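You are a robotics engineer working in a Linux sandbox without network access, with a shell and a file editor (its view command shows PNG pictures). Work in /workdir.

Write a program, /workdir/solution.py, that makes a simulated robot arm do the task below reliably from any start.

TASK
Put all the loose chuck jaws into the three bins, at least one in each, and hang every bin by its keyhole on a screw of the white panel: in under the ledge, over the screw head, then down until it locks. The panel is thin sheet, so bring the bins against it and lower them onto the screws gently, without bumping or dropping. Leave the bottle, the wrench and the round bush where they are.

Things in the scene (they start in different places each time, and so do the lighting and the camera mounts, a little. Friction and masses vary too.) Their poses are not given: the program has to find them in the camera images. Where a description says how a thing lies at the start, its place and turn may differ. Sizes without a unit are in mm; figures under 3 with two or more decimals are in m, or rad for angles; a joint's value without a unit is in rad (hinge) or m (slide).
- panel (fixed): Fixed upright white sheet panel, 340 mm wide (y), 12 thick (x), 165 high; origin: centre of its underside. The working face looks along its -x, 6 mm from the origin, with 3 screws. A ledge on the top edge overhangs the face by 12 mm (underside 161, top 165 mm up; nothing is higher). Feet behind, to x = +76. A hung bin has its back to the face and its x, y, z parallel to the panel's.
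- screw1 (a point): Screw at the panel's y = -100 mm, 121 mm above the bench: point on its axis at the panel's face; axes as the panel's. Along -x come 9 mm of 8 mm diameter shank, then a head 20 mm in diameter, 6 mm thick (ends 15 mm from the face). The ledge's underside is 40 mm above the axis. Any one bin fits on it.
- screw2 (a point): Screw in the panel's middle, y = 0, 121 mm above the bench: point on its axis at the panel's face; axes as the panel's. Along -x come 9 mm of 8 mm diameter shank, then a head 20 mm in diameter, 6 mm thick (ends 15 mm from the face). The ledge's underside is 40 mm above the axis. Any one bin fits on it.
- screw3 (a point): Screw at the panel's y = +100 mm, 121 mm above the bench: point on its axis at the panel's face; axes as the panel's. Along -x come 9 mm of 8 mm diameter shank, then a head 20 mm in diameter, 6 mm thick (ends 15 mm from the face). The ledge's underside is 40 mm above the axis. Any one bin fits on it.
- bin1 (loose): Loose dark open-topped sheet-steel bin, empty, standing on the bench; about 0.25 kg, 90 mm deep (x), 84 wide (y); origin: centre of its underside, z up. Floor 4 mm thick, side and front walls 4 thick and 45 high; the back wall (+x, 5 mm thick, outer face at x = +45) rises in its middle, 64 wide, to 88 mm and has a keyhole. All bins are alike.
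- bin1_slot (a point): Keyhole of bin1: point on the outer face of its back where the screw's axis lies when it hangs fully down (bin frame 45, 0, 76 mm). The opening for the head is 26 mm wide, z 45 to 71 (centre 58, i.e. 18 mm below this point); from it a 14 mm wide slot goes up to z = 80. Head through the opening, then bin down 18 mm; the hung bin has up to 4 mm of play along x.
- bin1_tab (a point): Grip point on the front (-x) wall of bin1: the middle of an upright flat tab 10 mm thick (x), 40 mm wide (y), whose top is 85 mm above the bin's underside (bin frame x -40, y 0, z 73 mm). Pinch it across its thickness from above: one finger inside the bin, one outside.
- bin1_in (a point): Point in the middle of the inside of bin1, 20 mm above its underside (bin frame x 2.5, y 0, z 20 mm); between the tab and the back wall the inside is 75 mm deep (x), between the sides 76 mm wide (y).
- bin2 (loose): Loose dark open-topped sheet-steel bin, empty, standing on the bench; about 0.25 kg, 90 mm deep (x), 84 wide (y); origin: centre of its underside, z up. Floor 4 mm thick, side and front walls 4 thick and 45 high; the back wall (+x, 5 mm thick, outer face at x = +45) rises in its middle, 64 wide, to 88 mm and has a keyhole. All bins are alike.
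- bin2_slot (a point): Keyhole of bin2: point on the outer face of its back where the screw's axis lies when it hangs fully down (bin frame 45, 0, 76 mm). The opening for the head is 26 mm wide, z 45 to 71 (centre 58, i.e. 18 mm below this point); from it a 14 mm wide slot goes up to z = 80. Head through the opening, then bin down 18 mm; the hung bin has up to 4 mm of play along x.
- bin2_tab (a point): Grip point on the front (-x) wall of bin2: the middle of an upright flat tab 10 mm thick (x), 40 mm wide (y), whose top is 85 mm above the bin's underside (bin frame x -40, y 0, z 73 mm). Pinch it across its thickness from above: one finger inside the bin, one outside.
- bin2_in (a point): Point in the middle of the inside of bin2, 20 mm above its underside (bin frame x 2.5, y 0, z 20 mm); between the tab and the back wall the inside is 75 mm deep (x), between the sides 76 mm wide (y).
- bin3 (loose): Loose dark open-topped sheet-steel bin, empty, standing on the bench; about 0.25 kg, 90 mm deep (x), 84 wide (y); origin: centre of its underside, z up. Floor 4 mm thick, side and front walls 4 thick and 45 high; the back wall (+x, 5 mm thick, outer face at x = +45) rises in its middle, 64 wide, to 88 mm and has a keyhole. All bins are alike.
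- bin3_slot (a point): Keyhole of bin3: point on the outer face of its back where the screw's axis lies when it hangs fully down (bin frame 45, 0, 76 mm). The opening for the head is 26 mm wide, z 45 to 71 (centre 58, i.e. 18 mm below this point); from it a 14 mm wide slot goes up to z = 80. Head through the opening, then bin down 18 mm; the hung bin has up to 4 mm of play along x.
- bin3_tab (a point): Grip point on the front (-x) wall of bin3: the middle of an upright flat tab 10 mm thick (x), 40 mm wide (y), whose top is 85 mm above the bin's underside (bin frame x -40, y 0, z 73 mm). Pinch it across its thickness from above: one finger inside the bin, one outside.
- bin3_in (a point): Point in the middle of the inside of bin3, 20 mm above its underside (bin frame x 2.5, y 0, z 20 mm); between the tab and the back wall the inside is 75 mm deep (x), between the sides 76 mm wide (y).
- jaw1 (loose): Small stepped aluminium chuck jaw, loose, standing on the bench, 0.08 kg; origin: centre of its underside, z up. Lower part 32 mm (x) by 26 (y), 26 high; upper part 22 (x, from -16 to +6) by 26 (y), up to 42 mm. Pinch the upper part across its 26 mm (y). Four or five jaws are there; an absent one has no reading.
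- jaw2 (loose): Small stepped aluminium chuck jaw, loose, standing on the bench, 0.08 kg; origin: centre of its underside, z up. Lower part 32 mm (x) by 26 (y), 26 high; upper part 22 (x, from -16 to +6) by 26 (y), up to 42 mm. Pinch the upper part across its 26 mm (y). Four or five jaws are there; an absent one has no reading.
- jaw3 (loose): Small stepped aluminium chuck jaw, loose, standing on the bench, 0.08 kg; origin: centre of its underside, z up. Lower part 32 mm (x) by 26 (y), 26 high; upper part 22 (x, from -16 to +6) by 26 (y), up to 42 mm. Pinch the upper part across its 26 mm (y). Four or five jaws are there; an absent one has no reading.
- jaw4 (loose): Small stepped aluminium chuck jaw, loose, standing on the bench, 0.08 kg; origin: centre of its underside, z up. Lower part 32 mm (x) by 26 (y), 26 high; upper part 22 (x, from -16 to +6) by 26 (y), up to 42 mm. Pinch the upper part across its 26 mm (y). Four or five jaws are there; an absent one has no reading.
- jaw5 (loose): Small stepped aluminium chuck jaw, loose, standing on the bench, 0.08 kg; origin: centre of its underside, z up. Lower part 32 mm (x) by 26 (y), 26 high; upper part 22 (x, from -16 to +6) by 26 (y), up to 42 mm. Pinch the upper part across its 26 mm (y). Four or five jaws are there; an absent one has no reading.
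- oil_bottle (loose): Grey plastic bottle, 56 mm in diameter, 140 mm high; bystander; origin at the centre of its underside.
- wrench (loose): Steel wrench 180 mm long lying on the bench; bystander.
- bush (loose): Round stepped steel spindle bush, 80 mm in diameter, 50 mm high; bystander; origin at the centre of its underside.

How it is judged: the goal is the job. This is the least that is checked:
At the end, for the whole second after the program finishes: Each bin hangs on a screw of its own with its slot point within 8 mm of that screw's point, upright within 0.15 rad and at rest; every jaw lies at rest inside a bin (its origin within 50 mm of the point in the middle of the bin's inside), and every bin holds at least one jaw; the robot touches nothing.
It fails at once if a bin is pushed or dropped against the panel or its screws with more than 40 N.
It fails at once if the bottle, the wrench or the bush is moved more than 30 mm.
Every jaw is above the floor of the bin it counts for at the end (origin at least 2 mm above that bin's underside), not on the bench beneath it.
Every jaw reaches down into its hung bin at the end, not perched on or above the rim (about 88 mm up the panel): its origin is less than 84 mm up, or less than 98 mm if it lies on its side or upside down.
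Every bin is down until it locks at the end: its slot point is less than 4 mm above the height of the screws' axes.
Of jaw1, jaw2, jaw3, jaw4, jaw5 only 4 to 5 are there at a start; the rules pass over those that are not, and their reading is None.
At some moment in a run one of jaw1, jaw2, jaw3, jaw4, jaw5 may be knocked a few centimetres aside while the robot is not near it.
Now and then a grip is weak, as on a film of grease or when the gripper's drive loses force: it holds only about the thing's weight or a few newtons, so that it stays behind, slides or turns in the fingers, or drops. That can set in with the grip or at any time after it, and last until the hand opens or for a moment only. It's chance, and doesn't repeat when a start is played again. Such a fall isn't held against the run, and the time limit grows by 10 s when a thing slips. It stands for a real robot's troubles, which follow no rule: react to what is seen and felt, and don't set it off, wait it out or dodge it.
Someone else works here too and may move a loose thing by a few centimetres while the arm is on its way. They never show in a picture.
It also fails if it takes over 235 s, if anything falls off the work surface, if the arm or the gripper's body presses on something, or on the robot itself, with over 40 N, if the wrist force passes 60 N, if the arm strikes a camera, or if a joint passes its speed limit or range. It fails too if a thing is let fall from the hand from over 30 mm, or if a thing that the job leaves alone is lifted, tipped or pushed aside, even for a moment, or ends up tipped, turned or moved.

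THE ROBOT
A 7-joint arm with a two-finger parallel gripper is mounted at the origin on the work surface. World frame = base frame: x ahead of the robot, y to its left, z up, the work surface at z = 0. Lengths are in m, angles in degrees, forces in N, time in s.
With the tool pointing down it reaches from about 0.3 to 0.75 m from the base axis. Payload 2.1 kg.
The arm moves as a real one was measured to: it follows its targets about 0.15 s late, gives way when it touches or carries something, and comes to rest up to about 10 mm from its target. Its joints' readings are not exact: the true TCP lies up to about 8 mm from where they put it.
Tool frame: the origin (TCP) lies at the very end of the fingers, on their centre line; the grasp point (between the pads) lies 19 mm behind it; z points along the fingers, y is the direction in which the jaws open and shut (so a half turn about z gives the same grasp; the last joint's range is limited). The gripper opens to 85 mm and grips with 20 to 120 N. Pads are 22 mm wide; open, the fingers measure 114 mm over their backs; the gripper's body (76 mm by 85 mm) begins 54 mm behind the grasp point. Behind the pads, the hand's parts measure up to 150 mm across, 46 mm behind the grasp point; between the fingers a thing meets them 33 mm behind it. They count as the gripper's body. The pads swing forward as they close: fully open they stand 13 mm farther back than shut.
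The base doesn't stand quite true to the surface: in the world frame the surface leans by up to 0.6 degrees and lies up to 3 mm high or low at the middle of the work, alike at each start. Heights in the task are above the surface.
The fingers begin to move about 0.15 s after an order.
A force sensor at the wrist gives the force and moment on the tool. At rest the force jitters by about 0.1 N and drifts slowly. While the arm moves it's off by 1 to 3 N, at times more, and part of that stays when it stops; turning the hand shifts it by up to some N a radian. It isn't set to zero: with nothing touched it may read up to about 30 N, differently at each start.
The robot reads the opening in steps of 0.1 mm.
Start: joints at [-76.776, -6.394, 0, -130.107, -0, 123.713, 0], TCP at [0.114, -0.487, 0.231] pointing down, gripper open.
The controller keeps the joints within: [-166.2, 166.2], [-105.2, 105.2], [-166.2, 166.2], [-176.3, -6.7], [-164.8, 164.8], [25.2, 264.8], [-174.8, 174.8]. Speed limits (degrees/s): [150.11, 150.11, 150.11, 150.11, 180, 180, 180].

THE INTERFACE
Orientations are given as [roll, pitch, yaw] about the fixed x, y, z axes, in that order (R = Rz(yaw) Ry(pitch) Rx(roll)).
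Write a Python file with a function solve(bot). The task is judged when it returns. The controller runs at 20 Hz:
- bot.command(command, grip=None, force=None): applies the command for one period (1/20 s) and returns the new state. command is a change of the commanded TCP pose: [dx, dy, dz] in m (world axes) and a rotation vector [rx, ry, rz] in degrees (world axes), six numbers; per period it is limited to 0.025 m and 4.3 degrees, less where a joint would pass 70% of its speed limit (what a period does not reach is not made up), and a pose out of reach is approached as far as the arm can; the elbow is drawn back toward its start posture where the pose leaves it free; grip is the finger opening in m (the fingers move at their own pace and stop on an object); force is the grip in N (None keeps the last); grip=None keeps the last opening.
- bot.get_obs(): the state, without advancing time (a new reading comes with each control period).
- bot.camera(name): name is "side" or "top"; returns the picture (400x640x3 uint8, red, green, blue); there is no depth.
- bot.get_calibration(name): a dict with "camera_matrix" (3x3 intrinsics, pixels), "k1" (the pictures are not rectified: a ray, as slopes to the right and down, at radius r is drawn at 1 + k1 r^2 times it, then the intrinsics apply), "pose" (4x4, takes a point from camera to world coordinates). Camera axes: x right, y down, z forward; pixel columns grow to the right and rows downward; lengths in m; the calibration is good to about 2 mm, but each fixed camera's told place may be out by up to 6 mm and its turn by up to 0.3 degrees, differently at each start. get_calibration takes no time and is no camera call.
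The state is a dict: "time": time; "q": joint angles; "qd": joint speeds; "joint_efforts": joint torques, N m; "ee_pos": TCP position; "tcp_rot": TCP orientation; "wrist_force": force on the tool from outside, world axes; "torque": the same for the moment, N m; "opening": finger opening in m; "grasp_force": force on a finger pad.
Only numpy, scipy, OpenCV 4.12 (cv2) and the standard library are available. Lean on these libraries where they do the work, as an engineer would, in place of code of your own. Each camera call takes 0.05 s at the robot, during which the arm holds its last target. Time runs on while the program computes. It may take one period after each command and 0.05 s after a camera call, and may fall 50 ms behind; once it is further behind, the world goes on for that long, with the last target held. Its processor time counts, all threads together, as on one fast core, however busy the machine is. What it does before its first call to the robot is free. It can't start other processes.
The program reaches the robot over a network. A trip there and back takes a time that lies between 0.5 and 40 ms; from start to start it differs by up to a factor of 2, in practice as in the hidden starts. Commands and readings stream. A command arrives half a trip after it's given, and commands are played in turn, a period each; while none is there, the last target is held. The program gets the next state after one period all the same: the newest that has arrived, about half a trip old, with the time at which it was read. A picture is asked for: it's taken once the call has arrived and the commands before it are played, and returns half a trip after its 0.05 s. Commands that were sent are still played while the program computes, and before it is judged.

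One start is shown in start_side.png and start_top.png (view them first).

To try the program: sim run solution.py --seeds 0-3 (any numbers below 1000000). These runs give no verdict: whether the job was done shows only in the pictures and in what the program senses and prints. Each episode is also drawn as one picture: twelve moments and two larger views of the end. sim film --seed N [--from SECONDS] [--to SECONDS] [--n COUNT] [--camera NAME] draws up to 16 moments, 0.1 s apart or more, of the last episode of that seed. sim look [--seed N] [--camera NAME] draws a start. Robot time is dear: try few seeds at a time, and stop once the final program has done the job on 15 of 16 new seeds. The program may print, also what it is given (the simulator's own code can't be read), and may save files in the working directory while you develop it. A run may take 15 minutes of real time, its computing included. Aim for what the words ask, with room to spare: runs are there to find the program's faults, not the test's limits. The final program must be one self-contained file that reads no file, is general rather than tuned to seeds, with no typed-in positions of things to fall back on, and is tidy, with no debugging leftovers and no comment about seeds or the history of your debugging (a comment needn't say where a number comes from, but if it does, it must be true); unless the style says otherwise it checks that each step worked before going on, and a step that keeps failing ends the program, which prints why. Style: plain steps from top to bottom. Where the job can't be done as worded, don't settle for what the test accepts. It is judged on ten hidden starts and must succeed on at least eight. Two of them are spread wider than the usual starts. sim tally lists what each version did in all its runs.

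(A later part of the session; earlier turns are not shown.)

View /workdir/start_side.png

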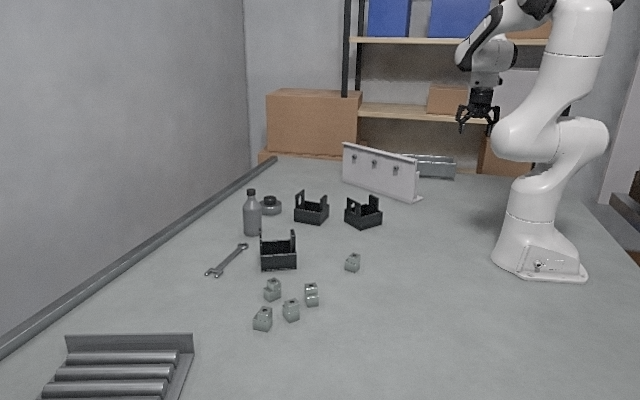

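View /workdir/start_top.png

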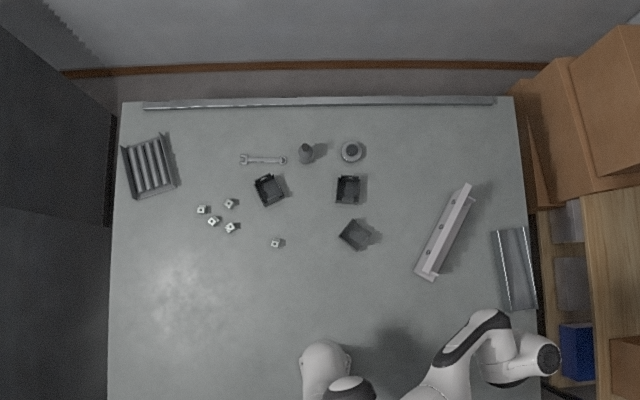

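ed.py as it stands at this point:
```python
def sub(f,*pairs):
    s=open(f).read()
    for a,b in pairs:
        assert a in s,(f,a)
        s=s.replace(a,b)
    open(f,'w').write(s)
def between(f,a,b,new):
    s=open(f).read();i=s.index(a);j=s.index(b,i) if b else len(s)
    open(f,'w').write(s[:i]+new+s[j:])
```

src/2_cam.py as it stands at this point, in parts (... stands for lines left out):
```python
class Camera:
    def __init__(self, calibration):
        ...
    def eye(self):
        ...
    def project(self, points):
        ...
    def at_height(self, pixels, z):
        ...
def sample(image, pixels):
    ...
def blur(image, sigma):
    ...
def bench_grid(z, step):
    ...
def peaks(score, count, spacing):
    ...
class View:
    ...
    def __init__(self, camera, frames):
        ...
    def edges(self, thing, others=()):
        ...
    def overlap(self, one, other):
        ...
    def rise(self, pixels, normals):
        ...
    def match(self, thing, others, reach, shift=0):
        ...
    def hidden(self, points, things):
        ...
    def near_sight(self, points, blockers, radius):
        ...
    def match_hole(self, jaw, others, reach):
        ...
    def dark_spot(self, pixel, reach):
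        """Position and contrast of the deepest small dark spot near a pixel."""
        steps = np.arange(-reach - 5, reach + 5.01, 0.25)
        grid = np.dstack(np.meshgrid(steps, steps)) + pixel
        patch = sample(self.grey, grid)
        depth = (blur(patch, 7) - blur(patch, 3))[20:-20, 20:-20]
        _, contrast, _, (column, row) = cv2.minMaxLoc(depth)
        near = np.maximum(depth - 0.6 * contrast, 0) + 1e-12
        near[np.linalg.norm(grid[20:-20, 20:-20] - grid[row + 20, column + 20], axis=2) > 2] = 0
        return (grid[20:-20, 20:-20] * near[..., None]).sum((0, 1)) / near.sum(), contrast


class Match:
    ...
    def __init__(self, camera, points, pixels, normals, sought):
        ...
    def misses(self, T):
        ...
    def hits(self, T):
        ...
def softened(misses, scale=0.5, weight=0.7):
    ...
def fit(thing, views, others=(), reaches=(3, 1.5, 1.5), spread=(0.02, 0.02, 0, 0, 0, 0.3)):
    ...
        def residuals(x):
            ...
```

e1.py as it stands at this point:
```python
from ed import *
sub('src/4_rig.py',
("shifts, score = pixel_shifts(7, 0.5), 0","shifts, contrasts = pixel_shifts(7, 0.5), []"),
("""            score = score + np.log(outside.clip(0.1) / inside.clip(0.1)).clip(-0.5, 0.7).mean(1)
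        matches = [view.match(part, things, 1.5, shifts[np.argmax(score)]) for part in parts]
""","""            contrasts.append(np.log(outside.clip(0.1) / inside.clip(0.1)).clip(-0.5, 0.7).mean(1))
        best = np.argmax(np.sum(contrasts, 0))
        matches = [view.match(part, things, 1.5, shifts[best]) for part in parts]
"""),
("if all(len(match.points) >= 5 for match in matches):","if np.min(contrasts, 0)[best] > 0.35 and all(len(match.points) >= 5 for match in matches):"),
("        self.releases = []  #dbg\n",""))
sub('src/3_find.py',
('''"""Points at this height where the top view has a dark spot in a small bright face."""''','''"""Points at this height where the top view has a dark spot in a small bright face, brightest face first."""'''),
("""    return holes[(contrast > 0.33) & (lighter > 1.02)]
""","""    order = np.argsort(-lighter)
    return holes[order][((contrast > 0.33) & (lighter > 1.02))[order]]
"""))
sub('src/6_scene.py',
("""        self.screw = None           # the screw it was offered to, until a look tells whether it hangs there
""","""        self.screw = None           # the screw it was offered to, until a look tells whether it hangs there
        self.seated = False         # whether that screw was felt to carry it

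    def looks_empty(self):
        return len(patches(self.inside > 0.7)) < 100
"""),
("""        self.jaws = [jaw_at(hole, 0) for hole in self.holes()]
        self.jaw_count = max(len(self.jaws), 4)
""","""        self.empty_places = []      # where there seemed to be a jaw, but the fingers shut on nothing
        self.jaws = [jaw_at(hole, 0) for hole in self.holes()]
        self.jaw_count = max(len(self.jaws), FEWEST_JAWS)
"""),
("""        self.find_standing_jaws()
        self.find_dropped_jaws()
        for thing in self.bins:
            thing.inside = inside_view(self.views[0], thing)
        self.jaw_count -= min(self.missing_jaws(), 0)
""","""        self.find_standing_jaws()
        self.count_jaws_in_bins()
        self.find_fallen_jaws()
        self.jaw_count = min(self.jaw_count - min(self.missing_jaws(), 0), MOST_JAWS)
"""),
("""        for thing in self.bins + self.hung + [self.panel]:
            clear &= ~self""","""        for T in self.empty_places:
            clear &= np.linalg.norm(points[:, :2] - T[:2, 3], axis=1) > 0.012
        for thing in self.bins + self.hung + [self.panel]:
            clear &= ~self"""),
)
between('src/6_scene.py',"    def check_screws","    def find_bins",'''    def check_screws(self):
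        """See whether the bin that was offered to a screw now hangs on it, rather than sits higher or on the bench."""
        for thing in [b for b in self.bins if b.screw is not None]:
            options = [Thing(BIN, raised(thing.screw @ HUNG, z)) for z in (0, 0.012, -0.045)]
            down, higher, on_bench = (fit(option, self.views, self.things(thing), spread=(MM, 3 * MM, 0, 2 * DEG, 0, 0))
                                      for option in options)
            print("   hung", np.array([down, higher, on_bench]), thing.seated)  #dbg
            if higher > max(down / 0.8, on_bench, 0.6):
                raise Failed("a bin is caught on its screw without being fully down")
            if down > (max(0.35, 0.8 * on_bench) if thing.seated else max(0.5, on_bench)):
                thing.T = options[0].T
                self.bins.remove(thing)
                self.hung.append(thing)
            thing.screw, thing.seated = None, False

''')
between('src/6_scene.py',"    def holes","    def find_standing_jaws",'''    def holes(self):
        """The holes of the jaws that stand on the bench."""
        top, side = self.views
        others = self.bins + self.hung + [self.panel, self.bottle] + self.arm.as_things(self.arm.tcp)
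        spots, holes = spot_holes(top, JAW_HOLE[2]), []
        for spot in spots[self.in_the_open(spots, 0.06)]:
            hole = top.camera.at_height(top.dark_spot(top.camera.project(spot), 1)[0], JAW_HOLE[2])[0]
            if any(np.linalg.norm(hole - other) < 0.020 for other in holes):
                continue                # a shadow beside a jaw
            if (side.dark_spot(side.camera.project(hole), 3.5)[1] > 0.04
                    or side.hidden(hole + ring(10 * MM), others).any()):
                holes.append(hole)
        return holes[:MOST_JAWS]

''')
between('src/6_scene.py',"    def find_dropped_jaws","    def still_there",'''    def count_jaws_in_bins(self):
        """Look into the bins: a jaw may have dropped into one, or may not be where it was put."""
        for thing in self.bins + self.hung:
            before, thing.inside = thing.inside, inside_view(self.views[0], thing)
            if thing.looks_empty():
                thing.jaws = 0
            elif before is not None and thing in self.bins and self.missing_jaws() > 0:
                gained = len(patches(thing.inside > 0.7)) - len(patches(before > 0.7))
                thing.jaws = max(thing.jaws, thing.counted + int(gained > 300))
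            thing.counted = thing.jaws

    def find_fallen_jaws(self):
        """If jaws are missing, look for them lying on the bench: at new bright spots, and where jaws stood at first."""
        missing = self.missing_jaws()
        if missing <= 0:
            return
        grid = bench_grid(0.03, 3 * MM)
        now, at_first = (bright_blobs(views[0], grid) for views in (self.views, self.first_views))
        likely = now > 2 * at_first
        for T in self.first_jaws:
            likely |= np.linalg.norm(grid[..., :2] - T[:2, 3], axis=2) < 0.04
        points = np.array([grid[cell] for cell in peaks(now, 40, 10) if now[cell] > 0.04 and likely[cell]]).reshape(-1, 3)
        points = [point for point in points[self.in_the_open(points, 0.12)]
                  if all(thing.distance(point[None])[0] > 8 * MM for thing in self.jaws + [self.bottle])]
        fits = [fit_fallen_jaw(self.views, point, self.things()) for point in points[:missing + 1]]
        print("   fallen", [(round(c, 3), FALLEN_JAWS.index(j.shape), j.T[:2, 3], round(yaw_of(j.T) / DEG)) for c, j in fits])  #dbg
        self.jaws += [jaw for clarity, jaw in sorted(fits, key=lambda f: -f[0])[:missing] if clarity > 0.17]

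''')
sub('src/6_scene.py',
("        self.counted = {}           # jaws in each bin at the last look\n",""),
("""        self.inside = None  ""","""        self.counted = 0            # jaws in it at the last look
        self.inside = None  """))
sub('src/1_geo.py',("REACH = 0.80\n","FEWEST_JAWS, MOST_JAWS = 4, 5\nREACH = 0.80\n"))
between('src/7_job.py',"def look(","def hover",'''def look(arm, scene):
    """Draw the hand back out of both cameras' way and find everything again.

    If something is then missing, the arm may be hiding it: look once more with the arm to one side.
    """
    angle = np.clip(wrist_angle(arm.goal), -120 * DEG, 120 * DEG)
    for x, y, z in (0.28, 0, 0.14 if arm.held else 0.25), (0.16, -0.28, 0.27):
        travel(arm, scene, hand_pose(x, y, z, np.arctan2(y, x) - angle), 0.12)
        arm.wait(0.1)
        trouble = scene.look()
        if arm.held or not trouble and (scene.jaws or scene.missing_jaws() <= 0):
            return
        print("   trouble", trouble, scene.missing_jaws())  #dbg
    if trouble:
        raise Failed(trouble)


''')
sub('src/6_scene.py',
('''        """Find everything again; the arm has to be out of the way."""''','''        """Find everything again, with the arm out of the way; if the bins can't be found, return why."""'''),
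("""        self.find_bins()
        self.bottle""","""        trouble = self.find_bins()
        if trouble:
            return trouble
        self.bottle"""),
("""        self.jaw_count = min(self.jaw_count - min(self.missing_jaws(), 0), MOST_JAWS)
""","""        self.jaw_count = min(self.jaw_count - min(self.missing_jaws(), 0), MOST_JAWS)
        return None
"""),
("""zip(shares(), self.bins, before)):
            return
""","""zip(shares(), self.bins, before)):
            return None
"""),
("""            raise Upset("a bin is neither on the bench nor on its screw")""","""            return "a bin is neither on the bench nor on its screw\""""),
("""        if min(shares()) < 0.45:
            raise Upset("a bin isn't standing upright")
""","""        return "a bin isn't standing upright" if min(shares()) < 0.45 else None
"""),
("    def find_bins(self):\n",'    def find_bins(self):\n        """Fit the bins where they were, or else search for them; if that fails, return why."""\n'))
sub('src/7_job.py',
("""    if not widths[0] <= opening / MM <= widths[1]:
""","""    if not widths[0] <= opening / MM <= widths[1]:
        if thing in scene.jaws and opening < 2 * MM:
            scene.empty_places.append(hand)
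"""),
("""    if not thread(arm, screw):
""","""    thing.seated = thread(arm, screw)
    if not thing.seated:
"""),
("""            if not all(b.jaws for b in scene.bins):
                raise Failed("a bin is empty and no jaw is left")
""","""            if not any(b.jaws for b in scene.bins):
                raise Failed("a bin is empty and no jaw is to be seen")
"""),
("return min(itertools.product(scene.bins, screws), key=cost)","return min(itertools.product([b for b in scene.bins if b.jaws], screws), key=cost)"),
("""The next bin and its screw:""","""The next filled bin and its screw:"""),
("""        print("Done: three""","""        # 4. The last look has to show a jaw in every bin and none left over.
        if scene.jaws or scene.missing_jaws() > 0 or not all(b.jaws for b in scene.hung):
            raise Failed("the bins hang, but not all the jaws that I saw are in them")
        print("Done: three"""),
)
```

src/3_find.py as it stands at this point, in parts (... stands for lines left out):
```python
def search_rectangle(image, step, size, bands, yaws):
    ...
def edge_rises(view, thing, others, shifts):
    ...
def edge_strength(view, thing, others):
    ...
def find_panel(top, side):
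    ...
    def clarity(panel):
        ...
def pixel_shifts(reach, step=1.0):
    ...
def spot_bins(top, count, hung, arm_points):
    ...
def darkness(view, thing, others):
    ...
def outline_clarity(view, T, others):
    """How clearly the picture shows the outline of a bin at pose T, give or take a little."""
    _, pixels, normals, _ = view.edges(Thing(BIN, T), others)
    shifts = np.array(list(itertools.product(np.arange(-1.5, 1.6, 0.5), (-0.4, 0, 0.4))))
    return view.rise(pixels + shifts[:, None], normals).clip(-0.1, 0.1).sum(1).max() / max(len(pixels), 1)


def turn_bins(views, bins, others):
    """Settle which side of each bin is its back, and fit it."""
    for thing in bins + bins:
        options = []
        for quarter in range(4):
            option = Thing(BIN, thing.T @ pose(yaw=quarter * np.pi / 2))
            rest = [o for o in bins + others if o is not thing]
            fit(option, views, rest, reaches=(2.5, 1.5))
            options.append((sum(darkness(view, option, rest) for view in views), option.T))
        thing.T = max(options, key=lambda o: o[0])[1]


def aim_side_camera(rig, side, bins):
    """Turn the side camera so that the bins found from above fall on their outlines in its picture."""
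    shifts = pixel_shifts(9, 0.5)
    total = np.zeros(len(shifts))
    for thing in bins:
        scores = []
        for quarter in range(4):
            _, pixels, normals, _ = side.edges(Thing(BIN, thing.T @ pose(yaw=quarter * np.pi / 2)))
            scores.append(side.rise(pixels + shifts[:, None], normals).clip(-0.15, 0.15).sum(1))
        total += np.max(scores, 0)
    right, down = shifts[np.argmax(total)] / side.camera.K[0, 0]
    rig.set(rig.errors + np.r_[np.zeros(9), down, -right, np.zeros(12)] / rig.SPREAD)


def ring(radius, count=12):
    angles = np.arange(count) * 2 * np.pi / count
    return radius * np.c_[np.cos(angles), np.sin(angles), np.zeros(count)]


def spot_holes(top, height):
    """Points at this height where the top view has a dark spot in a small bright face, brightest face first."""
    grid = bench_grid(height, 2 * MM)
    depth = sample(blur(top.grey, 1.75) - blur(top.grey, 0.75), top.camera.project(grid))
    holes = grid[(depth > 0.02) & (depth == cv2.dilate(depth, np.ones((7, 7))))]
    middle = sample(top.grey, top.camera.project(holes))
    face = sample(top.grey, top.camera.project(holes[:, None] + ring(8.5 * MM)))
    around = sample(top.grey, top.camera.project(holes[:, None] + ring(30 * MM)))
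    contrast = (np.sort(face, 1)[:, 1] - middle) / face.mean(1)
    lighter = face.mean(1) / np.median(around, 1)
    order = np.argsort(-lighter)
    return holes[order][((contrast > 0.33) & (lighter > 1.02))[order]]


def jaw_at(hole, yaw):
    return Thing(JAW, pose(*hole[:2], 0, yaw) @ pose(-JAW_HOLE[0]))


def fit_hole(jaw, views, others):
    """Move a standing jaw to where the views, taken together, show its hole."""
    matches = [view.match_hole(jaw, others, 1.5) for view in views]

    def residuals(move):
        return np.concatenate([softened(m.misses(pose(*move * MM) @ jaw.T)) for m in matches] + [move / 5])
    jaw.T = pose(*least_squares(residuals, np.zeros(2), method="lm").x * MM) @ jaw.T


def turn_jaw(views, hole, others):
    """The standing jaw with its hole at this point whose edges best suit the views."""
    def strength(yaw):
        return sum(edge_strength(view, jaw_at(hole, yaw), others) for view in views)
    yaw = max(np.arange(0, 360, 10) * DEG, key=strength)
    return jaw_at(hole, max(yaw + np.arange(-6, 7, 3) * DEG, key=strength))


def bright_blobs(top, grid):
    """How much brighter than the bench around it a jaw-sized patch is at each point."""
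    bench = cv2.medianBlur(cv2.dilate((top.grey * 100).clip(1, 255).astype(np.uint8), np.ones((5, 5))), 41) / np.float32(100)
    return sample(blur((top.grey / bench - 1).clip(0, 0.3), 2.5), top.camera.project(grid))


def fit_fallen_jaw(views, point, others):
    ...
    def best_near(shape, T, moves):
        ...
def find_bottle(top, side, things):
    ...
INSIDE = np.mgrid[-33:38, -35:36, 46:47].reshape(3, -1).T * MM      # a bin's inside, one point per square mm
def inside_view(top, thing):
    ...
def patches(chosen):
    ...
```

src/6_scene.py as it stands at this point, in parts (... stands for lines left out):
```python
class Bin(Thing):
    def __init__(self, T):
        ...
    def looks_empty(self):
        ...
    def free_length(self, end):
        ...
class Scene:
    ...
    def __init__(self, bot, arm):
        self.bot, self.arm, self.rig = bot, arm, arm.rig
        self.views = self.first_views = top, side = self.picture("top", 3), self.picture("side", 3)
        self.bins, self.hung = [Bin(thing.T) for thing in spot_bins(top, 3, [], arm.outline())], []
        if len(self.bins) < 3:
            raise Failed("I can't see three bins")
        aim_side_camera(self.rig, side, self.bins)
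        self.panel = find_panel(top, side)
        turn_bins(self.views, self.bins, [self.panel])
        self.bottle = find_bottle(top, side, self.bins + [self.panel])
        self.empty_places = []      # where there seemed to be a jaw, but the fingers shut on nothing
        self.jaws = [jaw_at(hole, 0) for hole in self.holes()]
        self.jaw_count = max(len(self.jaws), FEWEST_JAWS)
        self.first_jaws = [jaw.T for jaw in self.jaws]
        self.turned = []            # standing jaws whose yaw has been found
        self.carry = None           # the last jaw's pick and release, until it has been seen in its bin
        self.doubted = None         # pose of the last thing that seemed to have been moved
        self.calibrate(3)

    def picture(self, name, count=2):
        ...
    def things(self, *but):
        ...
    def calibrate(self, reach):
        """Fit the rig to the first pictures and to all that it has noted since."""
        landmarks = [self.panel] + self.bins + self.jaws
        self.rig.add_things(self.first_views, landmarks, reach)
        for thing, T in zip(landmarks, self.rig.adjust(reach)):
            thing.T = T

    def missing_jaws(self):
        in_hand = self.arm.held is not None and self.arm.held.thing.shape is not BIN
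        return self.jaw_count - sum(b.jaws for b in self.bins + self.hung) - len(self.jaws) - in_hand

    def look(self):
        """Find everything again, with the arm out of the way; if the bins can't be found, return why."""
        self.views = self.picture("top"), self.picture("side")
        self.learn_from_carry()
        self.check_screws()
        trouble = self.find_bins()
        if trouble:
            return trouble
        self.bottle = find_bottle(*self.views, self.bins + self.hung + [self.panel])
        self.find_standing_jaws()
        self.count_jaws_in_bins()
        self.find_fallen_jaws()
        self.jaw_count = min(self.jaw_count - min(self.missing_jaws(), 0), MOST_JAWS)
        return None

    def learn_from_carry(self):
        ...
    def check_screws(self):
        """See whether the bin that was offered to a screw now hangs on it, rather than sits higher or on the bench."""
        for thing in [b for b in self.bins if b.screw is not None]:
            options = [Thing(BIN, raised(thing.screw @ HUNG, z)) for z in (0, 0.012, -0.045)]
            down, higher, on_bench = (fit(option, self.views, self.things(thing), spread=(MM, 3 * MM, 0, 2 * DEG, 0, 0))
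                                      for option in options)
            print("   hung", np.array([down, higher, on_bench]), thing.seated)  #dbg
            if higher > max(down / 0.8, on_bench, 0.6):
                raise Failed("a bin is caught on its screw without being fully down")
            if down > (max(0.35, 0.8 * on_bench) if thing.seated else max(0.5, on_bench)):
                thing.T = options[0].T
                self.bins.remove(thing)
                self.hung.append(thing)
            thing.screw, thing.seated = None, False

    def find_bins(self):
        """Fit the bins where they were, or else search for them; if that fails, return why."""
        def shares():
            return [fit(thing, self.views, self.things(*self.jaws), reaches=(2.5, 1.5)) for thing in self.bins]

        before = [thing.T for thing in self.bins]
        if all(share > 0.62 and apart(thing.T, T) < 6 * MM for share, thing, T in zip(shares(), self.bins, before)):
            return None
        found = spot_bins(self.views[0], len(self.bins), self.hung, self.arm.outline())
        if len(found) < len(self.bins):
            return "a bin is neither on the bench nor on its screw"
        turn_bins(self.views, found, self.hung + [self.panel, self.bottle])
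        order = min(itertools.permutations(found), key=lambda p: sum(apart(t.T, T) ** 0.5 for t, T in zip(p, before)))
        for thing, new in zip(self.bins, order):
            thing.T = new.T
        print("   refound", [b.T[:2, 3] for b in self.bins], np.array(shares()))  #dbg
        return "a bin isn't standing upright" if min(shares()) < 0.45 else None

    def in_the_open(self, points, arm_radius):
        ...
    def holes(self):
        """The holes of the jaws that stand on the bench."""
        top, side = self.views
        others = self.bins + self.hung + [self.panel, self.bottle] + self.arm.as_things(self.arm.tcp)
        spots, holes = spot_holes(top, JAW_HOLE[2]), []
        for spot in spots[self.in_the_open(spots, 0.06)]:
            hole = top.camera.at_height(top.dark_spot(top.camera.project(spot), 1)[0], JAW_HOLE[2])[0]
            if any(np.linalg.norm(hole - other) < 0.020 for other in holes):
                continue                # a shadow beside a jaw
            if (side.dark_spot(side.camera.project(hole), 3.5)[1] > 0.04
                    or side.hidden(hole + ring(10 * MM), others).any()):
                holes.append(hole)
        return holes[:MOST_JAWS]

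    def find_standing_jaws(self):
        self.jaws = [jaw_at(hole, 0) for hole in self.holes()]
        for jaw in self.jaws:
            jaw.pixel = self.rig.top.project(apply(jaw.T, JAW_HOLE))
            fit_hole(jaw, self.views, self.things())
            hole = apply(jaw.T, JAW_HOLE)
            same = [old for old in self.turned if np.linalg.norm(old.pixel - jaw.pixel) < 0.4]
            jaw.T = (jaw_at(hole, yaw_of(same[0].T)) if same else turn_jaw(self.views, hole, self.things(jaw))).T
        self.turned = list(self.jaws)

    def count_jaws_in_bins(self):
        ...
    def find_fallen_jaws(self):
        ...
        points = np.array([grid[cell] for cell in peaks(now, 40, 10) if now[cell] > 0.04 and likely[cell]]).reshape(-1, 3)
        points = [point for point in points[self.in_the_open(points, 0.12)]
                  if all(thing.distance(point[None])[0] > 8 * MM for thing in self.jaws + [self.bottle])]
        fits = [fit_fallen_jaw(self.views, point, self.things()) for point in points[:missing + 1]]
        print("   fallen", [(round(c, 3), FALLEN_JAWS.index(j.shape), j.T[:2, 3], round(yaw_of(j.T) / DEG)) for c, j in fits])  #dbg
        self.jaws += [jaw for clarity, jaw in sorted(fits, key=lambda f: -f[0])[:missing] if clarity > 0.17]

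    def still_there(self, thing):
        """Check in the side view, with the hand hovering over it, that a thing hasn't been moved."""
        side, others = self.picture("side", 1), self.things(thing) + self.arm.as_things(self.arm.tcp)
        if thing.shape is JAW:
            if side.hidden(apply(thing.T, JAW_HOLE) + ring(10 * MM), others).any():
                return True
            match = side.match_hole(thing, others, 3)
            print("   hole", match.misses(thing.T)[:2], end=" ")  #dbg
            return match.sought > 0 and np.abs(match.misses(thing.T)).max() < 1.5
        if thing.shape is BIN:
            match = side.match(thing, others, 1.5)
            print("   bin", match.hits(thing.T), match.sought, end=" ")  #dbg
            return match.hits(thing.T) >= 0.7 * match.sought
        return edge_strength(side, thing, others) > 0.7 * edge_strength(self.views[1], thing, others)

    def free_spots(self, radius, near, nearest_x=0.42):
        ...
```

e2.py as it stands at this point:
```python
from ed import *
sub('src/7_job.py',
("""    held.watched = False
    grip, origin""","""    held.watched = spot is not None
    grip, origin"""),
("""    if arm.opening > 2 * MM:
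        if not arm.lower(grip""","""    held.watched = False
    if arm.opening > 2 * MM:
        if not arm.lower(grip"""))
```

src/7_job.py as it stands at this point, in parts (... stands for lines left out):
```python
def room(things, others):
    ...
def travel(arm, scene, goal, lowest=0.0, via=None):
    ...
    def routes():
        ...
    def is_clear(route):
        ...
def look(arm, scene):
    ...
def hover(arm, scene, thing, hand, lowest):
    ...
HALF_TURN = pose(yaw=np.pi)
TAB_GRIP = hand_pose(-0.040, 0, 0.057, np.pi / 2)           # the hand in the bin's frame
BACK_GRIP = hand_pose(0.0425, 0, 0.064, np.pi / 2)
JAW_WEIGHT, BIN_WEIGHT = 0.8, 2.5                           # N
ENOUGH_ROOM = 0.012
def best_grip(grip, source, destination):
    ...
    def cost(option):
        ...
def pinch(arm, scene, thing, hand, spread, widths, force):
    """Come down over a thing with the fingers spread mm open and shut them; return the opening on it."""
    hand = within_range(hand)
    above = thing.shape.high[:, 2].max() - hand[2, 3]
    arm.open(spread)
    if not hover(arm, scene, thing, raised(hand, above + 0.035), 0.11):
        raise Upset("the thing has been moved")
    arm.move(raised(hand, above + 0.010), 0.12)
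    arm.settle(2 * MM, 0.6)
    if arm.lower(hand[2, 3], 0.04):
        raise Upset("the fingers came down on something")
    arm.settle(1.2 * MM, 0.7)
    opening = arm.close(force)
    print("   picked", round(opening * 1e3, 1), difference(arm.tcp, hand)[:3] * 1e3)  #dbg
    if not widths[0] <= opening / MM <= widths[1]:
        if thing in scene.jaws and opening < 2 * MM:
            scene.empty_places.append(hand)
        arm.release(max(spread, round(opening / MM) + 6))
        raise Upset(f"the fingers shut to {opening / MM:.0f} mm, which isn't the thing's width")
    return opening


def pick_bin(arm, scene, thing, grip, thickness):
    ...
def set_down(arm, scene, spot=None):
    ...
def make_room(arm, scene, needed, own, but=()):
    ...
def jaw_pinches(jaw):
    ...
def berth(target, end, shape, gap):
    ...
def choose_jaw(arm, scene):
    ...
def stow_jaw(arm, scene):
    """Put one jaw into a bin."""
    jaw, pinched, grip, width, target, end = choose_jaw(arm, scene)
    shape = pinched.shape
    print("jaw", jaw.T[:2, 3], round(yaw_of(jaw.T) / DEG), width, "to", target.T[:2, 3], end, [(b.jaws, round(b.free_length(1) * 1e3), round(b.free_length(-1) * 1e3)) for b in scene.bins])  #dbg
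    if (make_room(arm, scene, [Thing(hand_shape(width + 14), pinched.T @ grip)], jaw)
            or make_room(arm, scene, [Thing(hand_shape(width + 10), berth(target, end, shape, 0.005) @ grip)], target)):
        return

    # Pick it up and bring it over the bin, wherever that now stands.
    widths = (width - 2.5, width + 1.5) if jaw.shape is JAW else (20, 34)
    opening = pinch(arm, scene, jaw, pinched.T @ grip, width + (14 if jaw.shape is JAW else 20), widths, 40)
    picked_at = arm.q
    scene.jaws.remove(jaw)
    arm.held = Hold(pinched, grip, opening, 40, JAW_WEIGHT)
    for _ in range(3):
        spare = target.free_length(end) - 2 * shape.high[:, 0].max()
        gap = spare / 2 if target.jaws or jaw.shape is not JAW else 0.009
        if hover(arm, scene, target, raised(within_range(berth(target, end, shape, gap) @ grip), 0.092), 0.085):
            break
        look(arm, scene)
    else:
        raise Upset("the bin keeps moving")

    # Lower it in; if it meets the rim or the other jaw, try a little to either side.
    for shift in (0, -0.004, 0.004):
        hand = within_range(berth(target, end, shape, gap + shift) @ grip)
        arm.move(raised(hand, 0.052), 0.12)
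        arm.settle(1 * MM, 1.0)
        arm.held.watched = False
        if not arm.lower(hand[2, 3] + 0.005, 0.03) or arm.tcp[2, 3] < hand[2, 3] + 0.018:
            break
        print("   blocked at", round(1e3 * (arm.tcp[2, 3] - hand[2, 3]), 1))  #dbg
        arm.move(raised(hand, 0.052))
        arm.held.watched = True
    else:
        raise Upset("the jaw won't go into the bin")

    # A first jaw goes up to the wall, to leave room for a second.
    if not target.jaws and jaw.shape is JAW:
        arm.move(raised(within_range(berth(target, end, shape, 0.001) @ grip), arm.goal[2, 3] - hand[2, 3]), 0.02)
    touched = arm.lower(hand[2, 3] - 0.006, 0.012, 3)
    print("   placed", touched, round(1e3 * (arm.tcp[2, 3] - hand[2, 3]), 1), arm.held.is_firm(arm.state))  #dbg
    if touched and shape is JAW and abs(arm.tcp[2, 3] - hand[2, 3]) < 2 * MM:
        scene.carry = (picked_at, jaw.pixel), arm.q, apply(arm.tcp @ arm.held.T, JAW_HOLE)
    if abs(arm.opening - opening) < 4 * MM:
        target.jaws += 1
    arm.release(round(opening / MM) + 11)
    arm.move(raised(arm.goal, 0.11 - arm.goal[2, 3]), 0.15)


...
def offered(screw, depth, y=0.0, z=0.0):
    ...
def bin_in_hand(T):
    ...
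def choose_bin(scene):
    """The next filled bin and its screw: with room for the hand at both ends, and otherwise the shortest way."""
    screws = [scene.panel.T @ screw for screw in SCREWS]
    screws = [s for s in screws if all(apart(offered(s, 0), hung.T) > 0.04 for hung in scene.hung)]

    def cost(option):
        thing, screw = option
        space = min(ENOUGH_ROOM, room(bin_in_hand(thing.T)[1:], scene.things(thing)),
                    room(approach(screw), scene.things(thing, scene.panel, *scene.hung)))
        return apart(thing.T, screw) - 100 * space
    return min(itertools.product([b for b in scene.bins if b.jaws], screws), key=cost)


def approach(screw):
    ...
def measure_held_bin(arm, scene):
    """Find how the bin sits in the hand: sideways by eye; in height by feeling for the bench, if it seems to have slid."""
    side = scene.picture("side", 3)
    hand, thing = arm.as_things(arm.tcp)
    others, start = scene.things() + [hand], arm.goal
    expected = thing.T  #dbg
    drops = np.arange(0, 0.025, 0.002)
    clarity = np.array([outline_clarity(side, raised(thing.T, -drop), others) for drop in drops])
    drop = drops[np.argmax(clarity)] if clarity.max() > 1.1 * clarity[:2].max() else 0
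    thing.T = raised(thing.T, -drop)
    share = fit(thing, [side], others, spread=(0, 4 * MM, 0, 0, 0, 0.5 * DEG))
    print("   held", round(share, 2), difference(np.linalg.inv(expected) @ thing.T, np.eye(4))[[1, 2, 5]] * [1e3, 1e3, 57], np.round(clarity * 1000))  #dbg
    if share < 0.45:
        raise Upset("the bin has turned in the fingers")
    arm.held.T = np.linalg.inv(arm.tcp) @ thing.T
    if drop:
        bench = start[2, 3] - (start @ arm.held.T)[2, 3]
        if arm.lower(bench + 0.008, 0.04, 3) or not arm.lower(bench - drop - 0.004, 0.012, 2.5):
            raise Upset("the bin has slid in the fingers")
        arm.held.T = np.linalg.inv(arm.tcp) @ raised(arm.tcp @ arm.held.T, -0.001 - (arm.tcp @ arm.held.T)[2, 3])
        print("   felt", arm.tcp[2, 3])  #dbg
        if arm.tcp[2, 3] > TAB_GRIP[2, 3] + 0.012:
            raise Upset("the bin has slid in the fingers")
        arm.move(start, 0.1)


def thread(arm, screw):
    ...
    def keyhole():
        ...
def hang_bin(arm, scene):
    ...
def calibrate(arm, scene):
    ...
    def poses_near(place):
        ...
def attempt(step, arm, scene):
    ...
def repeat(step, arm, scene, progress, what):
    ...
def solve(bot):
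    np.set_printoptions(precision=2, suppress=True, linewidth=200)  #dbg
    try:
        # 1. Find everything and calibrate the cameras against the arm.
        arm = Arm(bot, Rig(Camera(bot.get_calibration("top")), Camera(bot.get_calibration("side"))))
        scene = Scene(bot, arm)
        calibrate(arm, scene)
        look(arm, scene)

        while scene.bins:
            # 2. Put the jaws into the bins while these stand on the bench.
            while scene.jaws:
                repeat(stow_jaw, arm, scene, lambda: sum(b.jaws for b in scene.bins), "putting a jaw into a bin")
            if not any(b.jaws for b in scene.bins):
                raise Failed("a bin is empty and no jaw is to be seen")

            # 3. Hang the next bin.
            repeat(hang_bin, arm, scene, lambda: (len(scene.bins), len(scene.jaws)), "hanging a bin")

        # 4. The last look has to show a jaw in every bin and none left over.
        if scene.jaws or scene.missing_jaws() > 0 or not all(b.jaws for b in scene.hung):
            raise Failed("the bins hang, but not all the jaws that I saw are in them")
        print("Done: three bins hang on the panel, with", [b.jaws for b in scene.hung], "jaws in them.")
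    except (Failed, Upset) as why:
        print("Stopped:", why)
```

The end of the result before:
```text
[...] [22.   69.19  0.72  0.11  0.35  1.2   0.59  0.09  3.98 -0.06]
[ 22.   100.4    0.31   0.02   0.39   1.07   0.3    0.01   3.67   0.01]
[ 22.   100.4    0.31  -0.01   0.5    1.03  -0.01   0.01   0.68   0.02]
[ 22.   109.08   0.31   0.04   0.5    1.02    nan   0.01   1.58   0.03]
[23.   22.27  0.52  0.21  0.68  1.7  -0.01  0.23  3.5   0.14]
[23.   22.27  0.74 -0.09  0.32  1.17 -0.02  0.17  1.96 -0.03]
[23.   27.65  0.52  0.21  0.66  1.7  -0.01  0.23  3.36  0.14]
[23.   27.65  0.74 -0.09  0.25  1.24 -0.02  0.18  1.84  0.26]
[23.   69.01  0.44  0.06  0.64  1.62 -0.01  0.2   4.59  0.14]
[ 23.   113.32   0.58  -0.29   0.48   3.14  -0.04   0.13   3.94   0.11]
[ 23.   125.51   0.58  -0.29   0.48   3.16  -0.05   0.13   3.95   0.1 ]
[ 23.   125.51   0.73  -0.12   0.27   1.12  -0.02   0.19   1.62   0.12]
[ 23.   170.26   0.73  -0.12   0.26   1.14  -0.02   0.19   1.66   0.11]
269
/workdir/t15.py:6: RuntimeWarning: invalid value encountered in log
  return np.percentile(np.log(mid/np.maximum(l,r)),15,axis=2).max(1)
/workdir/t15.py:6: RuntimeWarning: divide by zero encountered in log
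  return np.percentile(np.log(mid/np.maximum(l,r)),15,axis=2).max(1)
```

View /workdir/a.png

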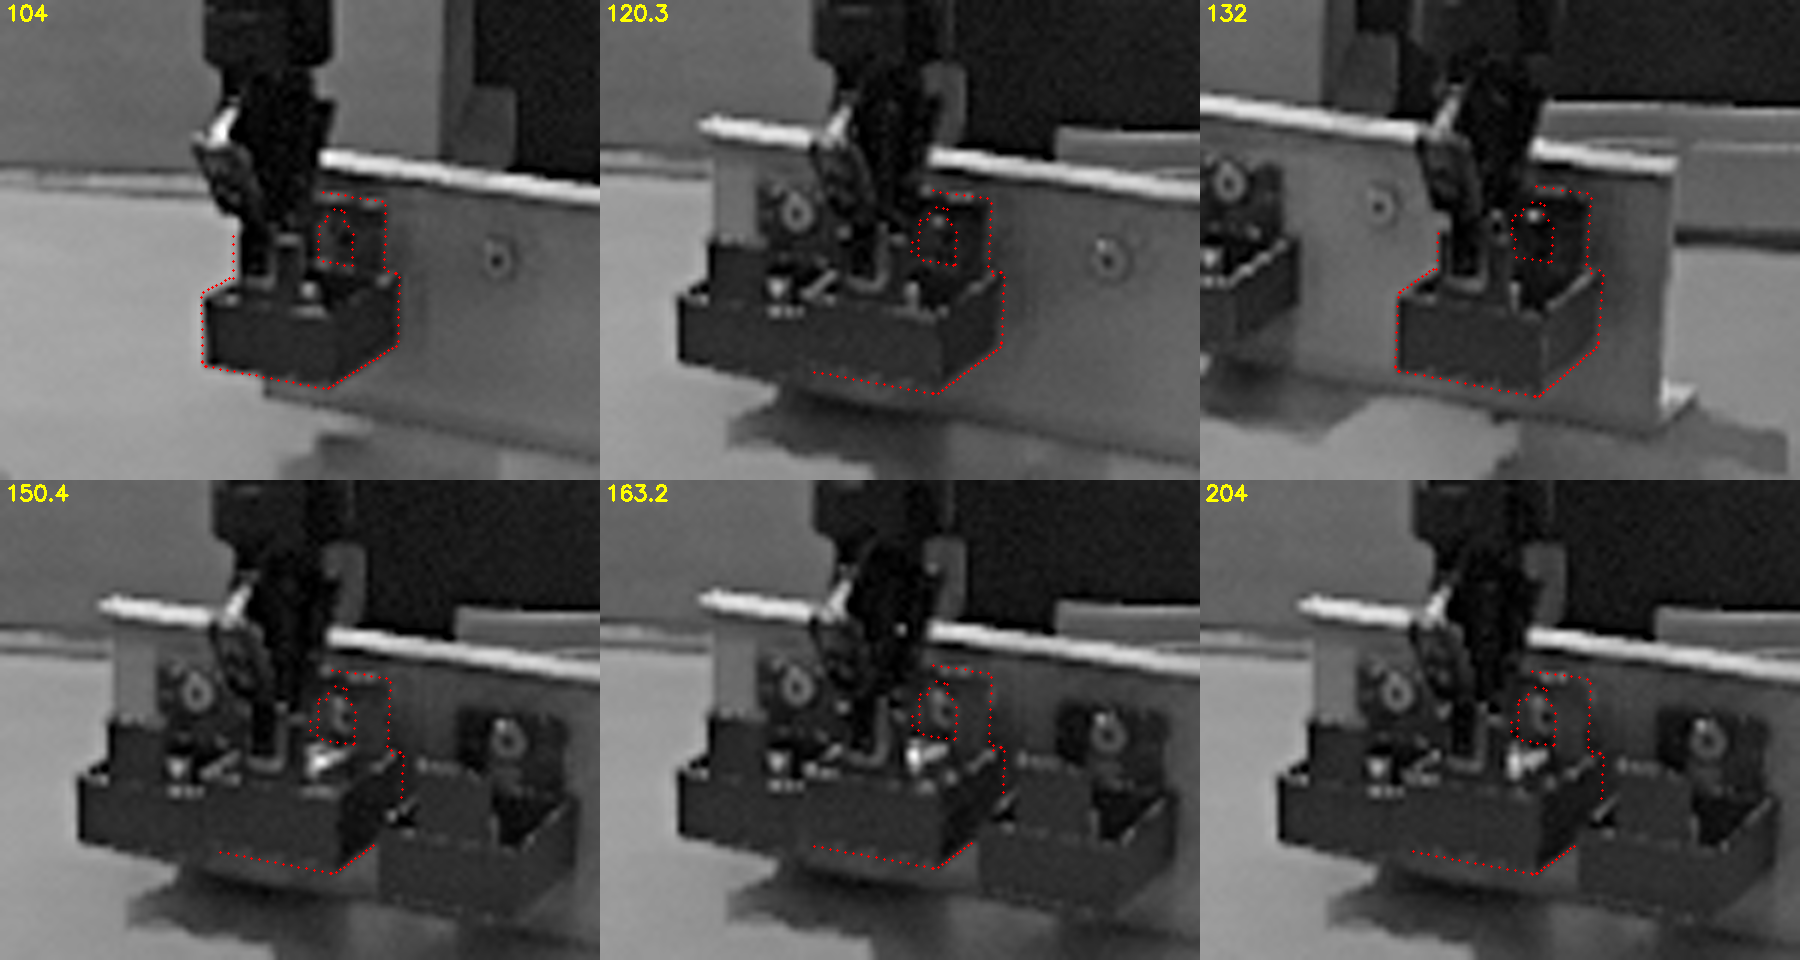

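```bash
cd /workdir; export OMP_NUM_THREADS=1; cat > e3.py <<'E'
from ed import *
sub('src/2_cam.py',
("""        patch = sample(self.grey, grid)
        depth = (blur(patch, 7) - blur(patch, 3))[20:-20, 20:-20]
""","""        dents = cv2.morphologyEx(sample(self.grey, grid), cv2.MORPH_BLACKHAT, np.ones((25, 25)))
        depth = (blur(dents, 3) - blur(dents, 7))[20:-20, 20:-20]
"""))
between('src/3_find.py',"def spot_holes","def jaw_at",'''def has_handle(top, point):
    """Whether a long bright bar leads away from a point, as from the ring of the wrench."""
    outward = ring(1, 48)[:, None]
    bars = point + outward * np.arange(0.025, 0.101, 0.005)[:, None]
    middle, left, right = (sample(top.grey, top.camera.project(bars + side * np.cross(outward, [0, 0, 0.016])))
                           for side in (0, 1, -1))
    return np.percentile(middle - 1.05 * np.maximum(left, right), 15, axis=1).max() > 0


def spot_holes(top, height):
    """Points at this height where the top view has a dark spot in a small bright face, brightest face first."""
    grid = bench_grid(height, 2 * MM)
    depth = sample(blur(top.grey, 1.75) - blur(top.grey, 0.75), top.camera.project(grid))
    holes = grid[(depth > 0.02) & (depth == cv2.dilate(depth, np.ones((7, 7))))]
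    middle = sample(top.grey, top.camera.project(holes))
    face = sample(top.grey, top.camera.project(holes[:, None] + ring(8.5 * MM)))
    around = sample(top.grey, top.camera.project(holes[:, None] + ring(30 * MM)))
    contrast = (np.sort(face, 1)[:, 1] - middle) / face.mean(1)
    lighter = face.mean(1) / np.median(around, 1).clip(0.05)
    return holes[[i for i in np.argsort(-lighter)
                  if contrast[i] > 0.3 and lighter[i] > 1.02 and not has_handle(top, holes[i])]]


''')
between('src/3_find.py',"def turn_jaw","def bright_blobs",'''def square_yaw(top, middle):
    """The yaw, to a quarter turn, of the edges round a jaw's hole in the top view, and how well they agree (0 to 1)."""
    x, y = np.mgrid[-24:25, -24:25] * MM
    along_x, along_y = np.gradient(blur(sample(top.grey, top.camera.project(middle + np.dstack([x, y, 0 * x]))), 1))
    radius, slope = np.hypot(x, y), along_x + 1j * along_y
    weight = np.abs(slope) ** 2 * np.exp(-0.5 * ((radius - 0.013) / 0.004) ** 2) * (radius > 0.007)
    mean = np.average(np.exp(4j * np.angle(slope)), weights=weight)
    return np.angle(mean) / 4, abs(mean)


def turn_jaw(views, hole, others):
    """The standing jaw with its hole at this point whose edges best suit the views."""
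    def strength(yaw):
        return sum(edge_strength(view, jaw_at(hole, yaw), others) for view in views)

    yaw = max(np.arange(0, 360, 10) * DEG, key=strength)
    yaw = max(yaw + np.arange(-6, 7, 3) * DEG, key=strength)
    square, agreement = square_yaw(views[0], hole)
    return jaw_at(hole, yaw + np.clip((agreement - 0.3) / 0.45, 0, 0.8) * wrap(4 * (square - yaw)) / 4)


''')
between('src/3_find.py',"def turn_bins","def aim_side",'''def turn_bins(views, bins, others, ruled_out=()):
    """Settle which side of each bin is its back, and fit it; some poses may have been ruled out by touch."""
    for thing in bins + bins:
        options, rest = [], [o for o in bins + others if o is not thing]
        for quarter in range(4):
            option = Thing(BIN, thing.T @ pose(yaw=quarter * np.pi / 2))
            fit(option, views, rest, reaches=(2.5, 1.5))
            strikes = sum(apart(option.T, T) < 0.010 and abs(difference(option.T, T)[5]) < 0.5 for T in ruled_out)
            options.append((-strikes, sum(darkness(view, option, rest) for view in views), option.T))
        thing.T = max(options, key=lambda o: o[:2])[2]


''')
sub('src/6_scene.py',
("""        self.jaws = [jaw_at(hole, 0) for hole in self.holes()]
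        self.jaw_count""","""        self.ruled_out = []         # poses where a bin seemed to stand, but the fingers felt otherwise
        self.settled = False        # whether the bins' fronts and backs have been told apart since
        self.jaws = [jaw_at(hole, 0) for hole in self.holes()]
        self.jaw_count"""),
("""        if all(share > 0.62 and apart(thing.T, T) < 6 * MM for share, thing, T in zip(shares(), self.bins, before)):
            return None
""","""        if self.settled and all(share > 0.62 and apart(thing.T, T) < 6 * MM
                                for share, thing, T in zip(shares(), self.bins, before)):
            return None
        self.settled = True
"""),
("self.hung + [self.panel, self.bottle])\n        order","self.hung + [self.panel, self.bottle], self.ruled_out)\n        order"),
("        return holes[:MOST_JAWS]","        return holes"),
("""    def find_standing_jaws(self):
        self.jaws = [jaw_at(hole, 0) for hole in self.holes()]
""","""    def find_standing_jaws(self):
        self.jaws = [jaw_at(hole, 0) for hole in self.holes()]
"""),
("""        self.count_jaws_in_bins()
        self.find_fallen_jaws()
""","""        self.count_jaws_in_bins()
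        del self.jaws[max(MOST_JAWS - self.stowed(), 0):]
        self.find_fallen_jaws()
"""),
("self.jaw_count = max(len(self.jaws), FEWEST_JAWS)","self.jaw_count = np.clip(len(self.jaws), FEWEST_JAWS, MOST_JAWS)"),
("""    def missing_jaws(self):""","""    def stowed(self):
        return sum(thing.jaws for thing in self.bins + self.hung)

    def missing_jaws(self):"""),
("self.jaw_count - sum(b.jaws for b in self.bins + self.hung) -","self.jaw_count - self.stowed() -"),
("""            if down > (max(0.35, 0.8 * on_bench) if thing.seated else max(0.5, on_bench)):
""","""            dark = np.median(inside_view(self.views[0], options[0])) < 0.8
            if dark and down > (max(0.2, 0.8 * on_bench) if thing.seated else max(0.5, on_bench)):
"""),
("""    def still_there(self, thing):""","""    def felt_otherwise(self, thing, hand, opening):
        \"\"\"The fingers shut to a width that doesn't suit the thing: don't make the same mistake at the next look.\"\"\"
        if thing in self.bins:
            self.ruled_out.append(thing.T)
            self.settled = False
        elif opening < 2 * MM:
            self.empty_places.append(hand)
        else:
            self.turned = []

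    def still_there(self, thing):"""))
sub('src/7_job.py',
("""        if thing in scene.jaws and opening < 2 * MM:
            scene.empty_places.append(hand)
""","""        scene.felt_otherwise(thing, hand, opening)
"""),
("(width - 2.5, width + 1.5)","(width - 2.5, width + 2.5)"),
("berth(target, end, shape, 0.001) @ grip), arm.goal[2, 3] - hand[2, 3]), 0.02)","berth(target, end, shape, 0.001 + skew) @ grip), arm.goal[2, 3] - hand[2, 3]), 0.02)"),
("""    if not target.jaws and jaw.shape is JAW:
""","""    if not target.jaws and jaw.shape is JAW:
        skew = max(opening - (width - 0.5) * MM, 0)
"""),
("lambda: sum(b.jaws for b in scene.bins), \"putting","lambda: (scene.stowed(), bool(scene.jaws)), \"putting"),
("        return apart(thing.T, screw) - 100 * space","        return apart(thing.T, screw) + 3 * apart(screw, scene.panel.T) - 100 * space"),
("with room for the hand at both ends, and otherwise the shortest way.","with room for the hand at both ends, the middle screw first, the way short."),
("""    if share < 0.45:
        raise Upset("the bin has turned in the fingers")
    arm.held.T = np.linalg.inv(arm.tcp) @ thing.T
""","""    if share < 0.45:                    # too dim to tell: go by how it was gripped
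        thing.T = raised(arm.tcp @ arm.held.T, -drop)
    arm.held.T = np.linalg.inv(arm.tcp) @ thing.T
"""))
E
python e3.py; python t15.py 0 2 3 5 6 7 8 9 20 21 22 23 2>/dev/null | awk '{print}' | head -80
```

```text
[ 2.   34.81  0.59  0.41  0.37  1.8  -0.01  0.4   0.43  0.77]
[ 2.   46.15  0.3  -0.08  0.39  1.03 -0.01  0.01  1.39  0.02]
[ 2.   46.15  0.32  0.03  0.26  1.06 -0.02  0.01  3.39  0.01]
[ 2.   46.15  0.42  0.33  0.38  1.37 -0.01  0.16  4.21  0.41]
[ 2.   46.15  0.43  0.32  0.32  1.58 -0.01  0.01  1.7   0.  ]
[ 2.   46.15  0.59  0.42  0.31  1.82 -0.01  0.44  0.49  0.84]
[ 2.   61.47  0.41  0.35  0.4   1.67 -0.01  0.34  0.24  0.96]
[ 2.   61.47  0.42  0.34  0.26  1.14 -0.    0.3   4.65  0.78]
[ 2.   61.47  0.59  0.42  0.32  1.82 -0.02  0.44  0.44  0.83]
[  2.   142.67   0.76   0.26   0.27   1.01   0.02   0.     3.45  -0.02]
[ 3.   21.57  0.75  0.21  0.32  1.01  0.08  0.05  4.9  -0.18]
[ 3.   37.87  0.75  0.21  0.31  1.    0.06  0.05  4.9  -0.15]
[ 3.   69.68  0.6   0.4   0.4   1.6  -0.01  0.35  0.7   0.73]
[ 5.   66.11  0.37 -0.27  0.29  1.   -0.02  0.03  3.78  0.11]
[  5.   141.83   0.37  -0.27   0.27   1.01  -0.02   0.13   3.56  -0.1 ]
[ 6.   52.28  0.63 -0.23  0.25  1.13 -0.01  0.26  1.77 -0.04]
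[ 6.   82.63  0.63 -0.23  0.28  1.15 -0.01  0.23  1.63  0.11]
[ 7.   21.32  0.31  0.03  0.5   1.03  0.1   0.01  4.15  0.01]
[ 8.   29.14  0.43 -0.37  0.33  1.03 -0.01  0.    3.78  0.  ]
[ 8.   29.14  0.8  -0.06  0.29  1.23 -0.05  0.04  4.57 -0.04]
[ 8.   44.83  0.29 -0.06  0.27  1.12 -0.    0.01  2.9   0.01]
[ 8.   44.83  0.43 -0.37  0.33  1.04 -0.01  0.    0.96  0.  ]
[ 8.   88.45  0.33  0.04  0.26  1.03 -0.01  0.03  4.89 -0.11]
[  8.   113.98   0.8   -0.06   0.26   1.23  -0.05   0.04   4.5   -0.06]
[  8.   142.42   0.33  -0.02   0.26   1.04  -0.01   0.01   3.15   0.01]
[  8.   161.12   0.32  -0.01   0.28   1.13    nan   0.     1.25   0.  ]
[ 9.   20.24  0.52  0.15  0.56  1.3  -0.01  0.13  4.01  0.35]
[ 9.   20.24  0.77  0.16  0.26  1.01 -0.01  0.01  2.14 -0.01]
[ 9.   36.02  0.33 -0.06  0.26  1.1  -0.01  0.01  4.2   0.  ]
[ 9.   36.02  0.52  0.15  0.55  1.3  -0.01  0.13  4.04  0.34]
[ 9.   36.02  0.58  0.37  0.39  1.32 -0.01  0.27  0.06  0.58]
[ 9.   36.02  0.59  0.38  0.62  1.06 -0.01  0.2   3.53  0.35]
[ 9.   36.02  0.77  0.16  0.26  1.   -0.01  0.01  2.98 -0.03]
[ 9.   46.46  0.58  0.37  0.4   1.33 -0.01  0.27  0.03  0.58]
[ 9.   46.46  0.59  0.38  0.61  1.05 -0.01  0.21  3.56  0.38]
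[ 9.   74.47  0.34 -0.03  0.36  1.13 -0.01  0.01  4.13  0.01]
[ 9.   90.73  0.77  0.16  0.27  1.02 -0.01  0.01  3.32 -0.06]
[ 9.   93.29  0.77  0.16  0.28  1.02 -0.01  0.01  2.42 -0.02]
[20.   82.14  0.76  0.09  0.27  1.03  0.16  0.07  3.14  0.2 ]
[21.   23.77  0.39  0.42  0.4   1.25 -0.01  0.38  0.55  0.83]
[21.   68.11  0.66  0.07  0.47  2.76 -0.02  0.07  3.86 -0.31]
[21.   99.76  0.73  0.13  0.27  1.27  0.51  0.01  4.44  0.01]
[ 21.   118.33   0.73   0.13   0.28   1.26   0.51   0.02   3.43  -0.08]
[ 21.   139.97   0.31   0.01   0.3    1.01  -0.01   0.01   2.71   0.03]
[22.   21.97  0.32  0.02  0.38  1.04 -0.01  0.01  3.2   0.02]
[22.   21.97  0.69  0.09  0.28  1.16  0.    0.05  3.11  0.04]
[22.   36.76  0.3   0.05  0.42  1.07   nan  0.01  1.49  0.03]
[22.   36.76  0.69  0.09  0.29  1.15 -0.    0.05  3.87  0.01]
[22.   60.87  0.72  0.11  0.35  1.2   0.58  0.02  3.83 -0.1 ]
[22.   69.19  0.71  0.26  0.25  1.29  0.53  0.02  4.64  0.01]
[22.   69.19  0.72  0.11  0.35  1.2   0.59  0.03  4.01 -0.06]
[ 22.   100.4    0.31   0.02   0.39   1.07   0.3    0.01   1.39   0.01]
[ 22.   100.4    0.31  -0.01   0.5    1.03  -0.01   0.01   0.41   0.01]
[ 22.   109.08   0.31   0.04   0.5    1.02    nan   0.01   1.4    0.02]
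[23.   22.27  0.74 -0.09  0.32  1.17 -0.02  0.17  1.58 -0.19]
[23.   27.65  0.74 -0.09  0.25  1.24 -0.02  0.19  1.44  0.13]
[ 23.   113.32   0.58  -0.29   0.48   3.14  -0.04   0.04   3.83   0.13]
[ 23.   125.51   0.58  -0.29   0.48   3.16  -0.05   0.03   3.9    0.08]
[ 23.   125.51   0.73  -0.12   0.27   1.12  -0.02   0.14   1.92   0.15]
[ 23.   170.26   0.73  -0.12   0.26   1.14  -0.02   0.13   2.11   0.09]
269
```

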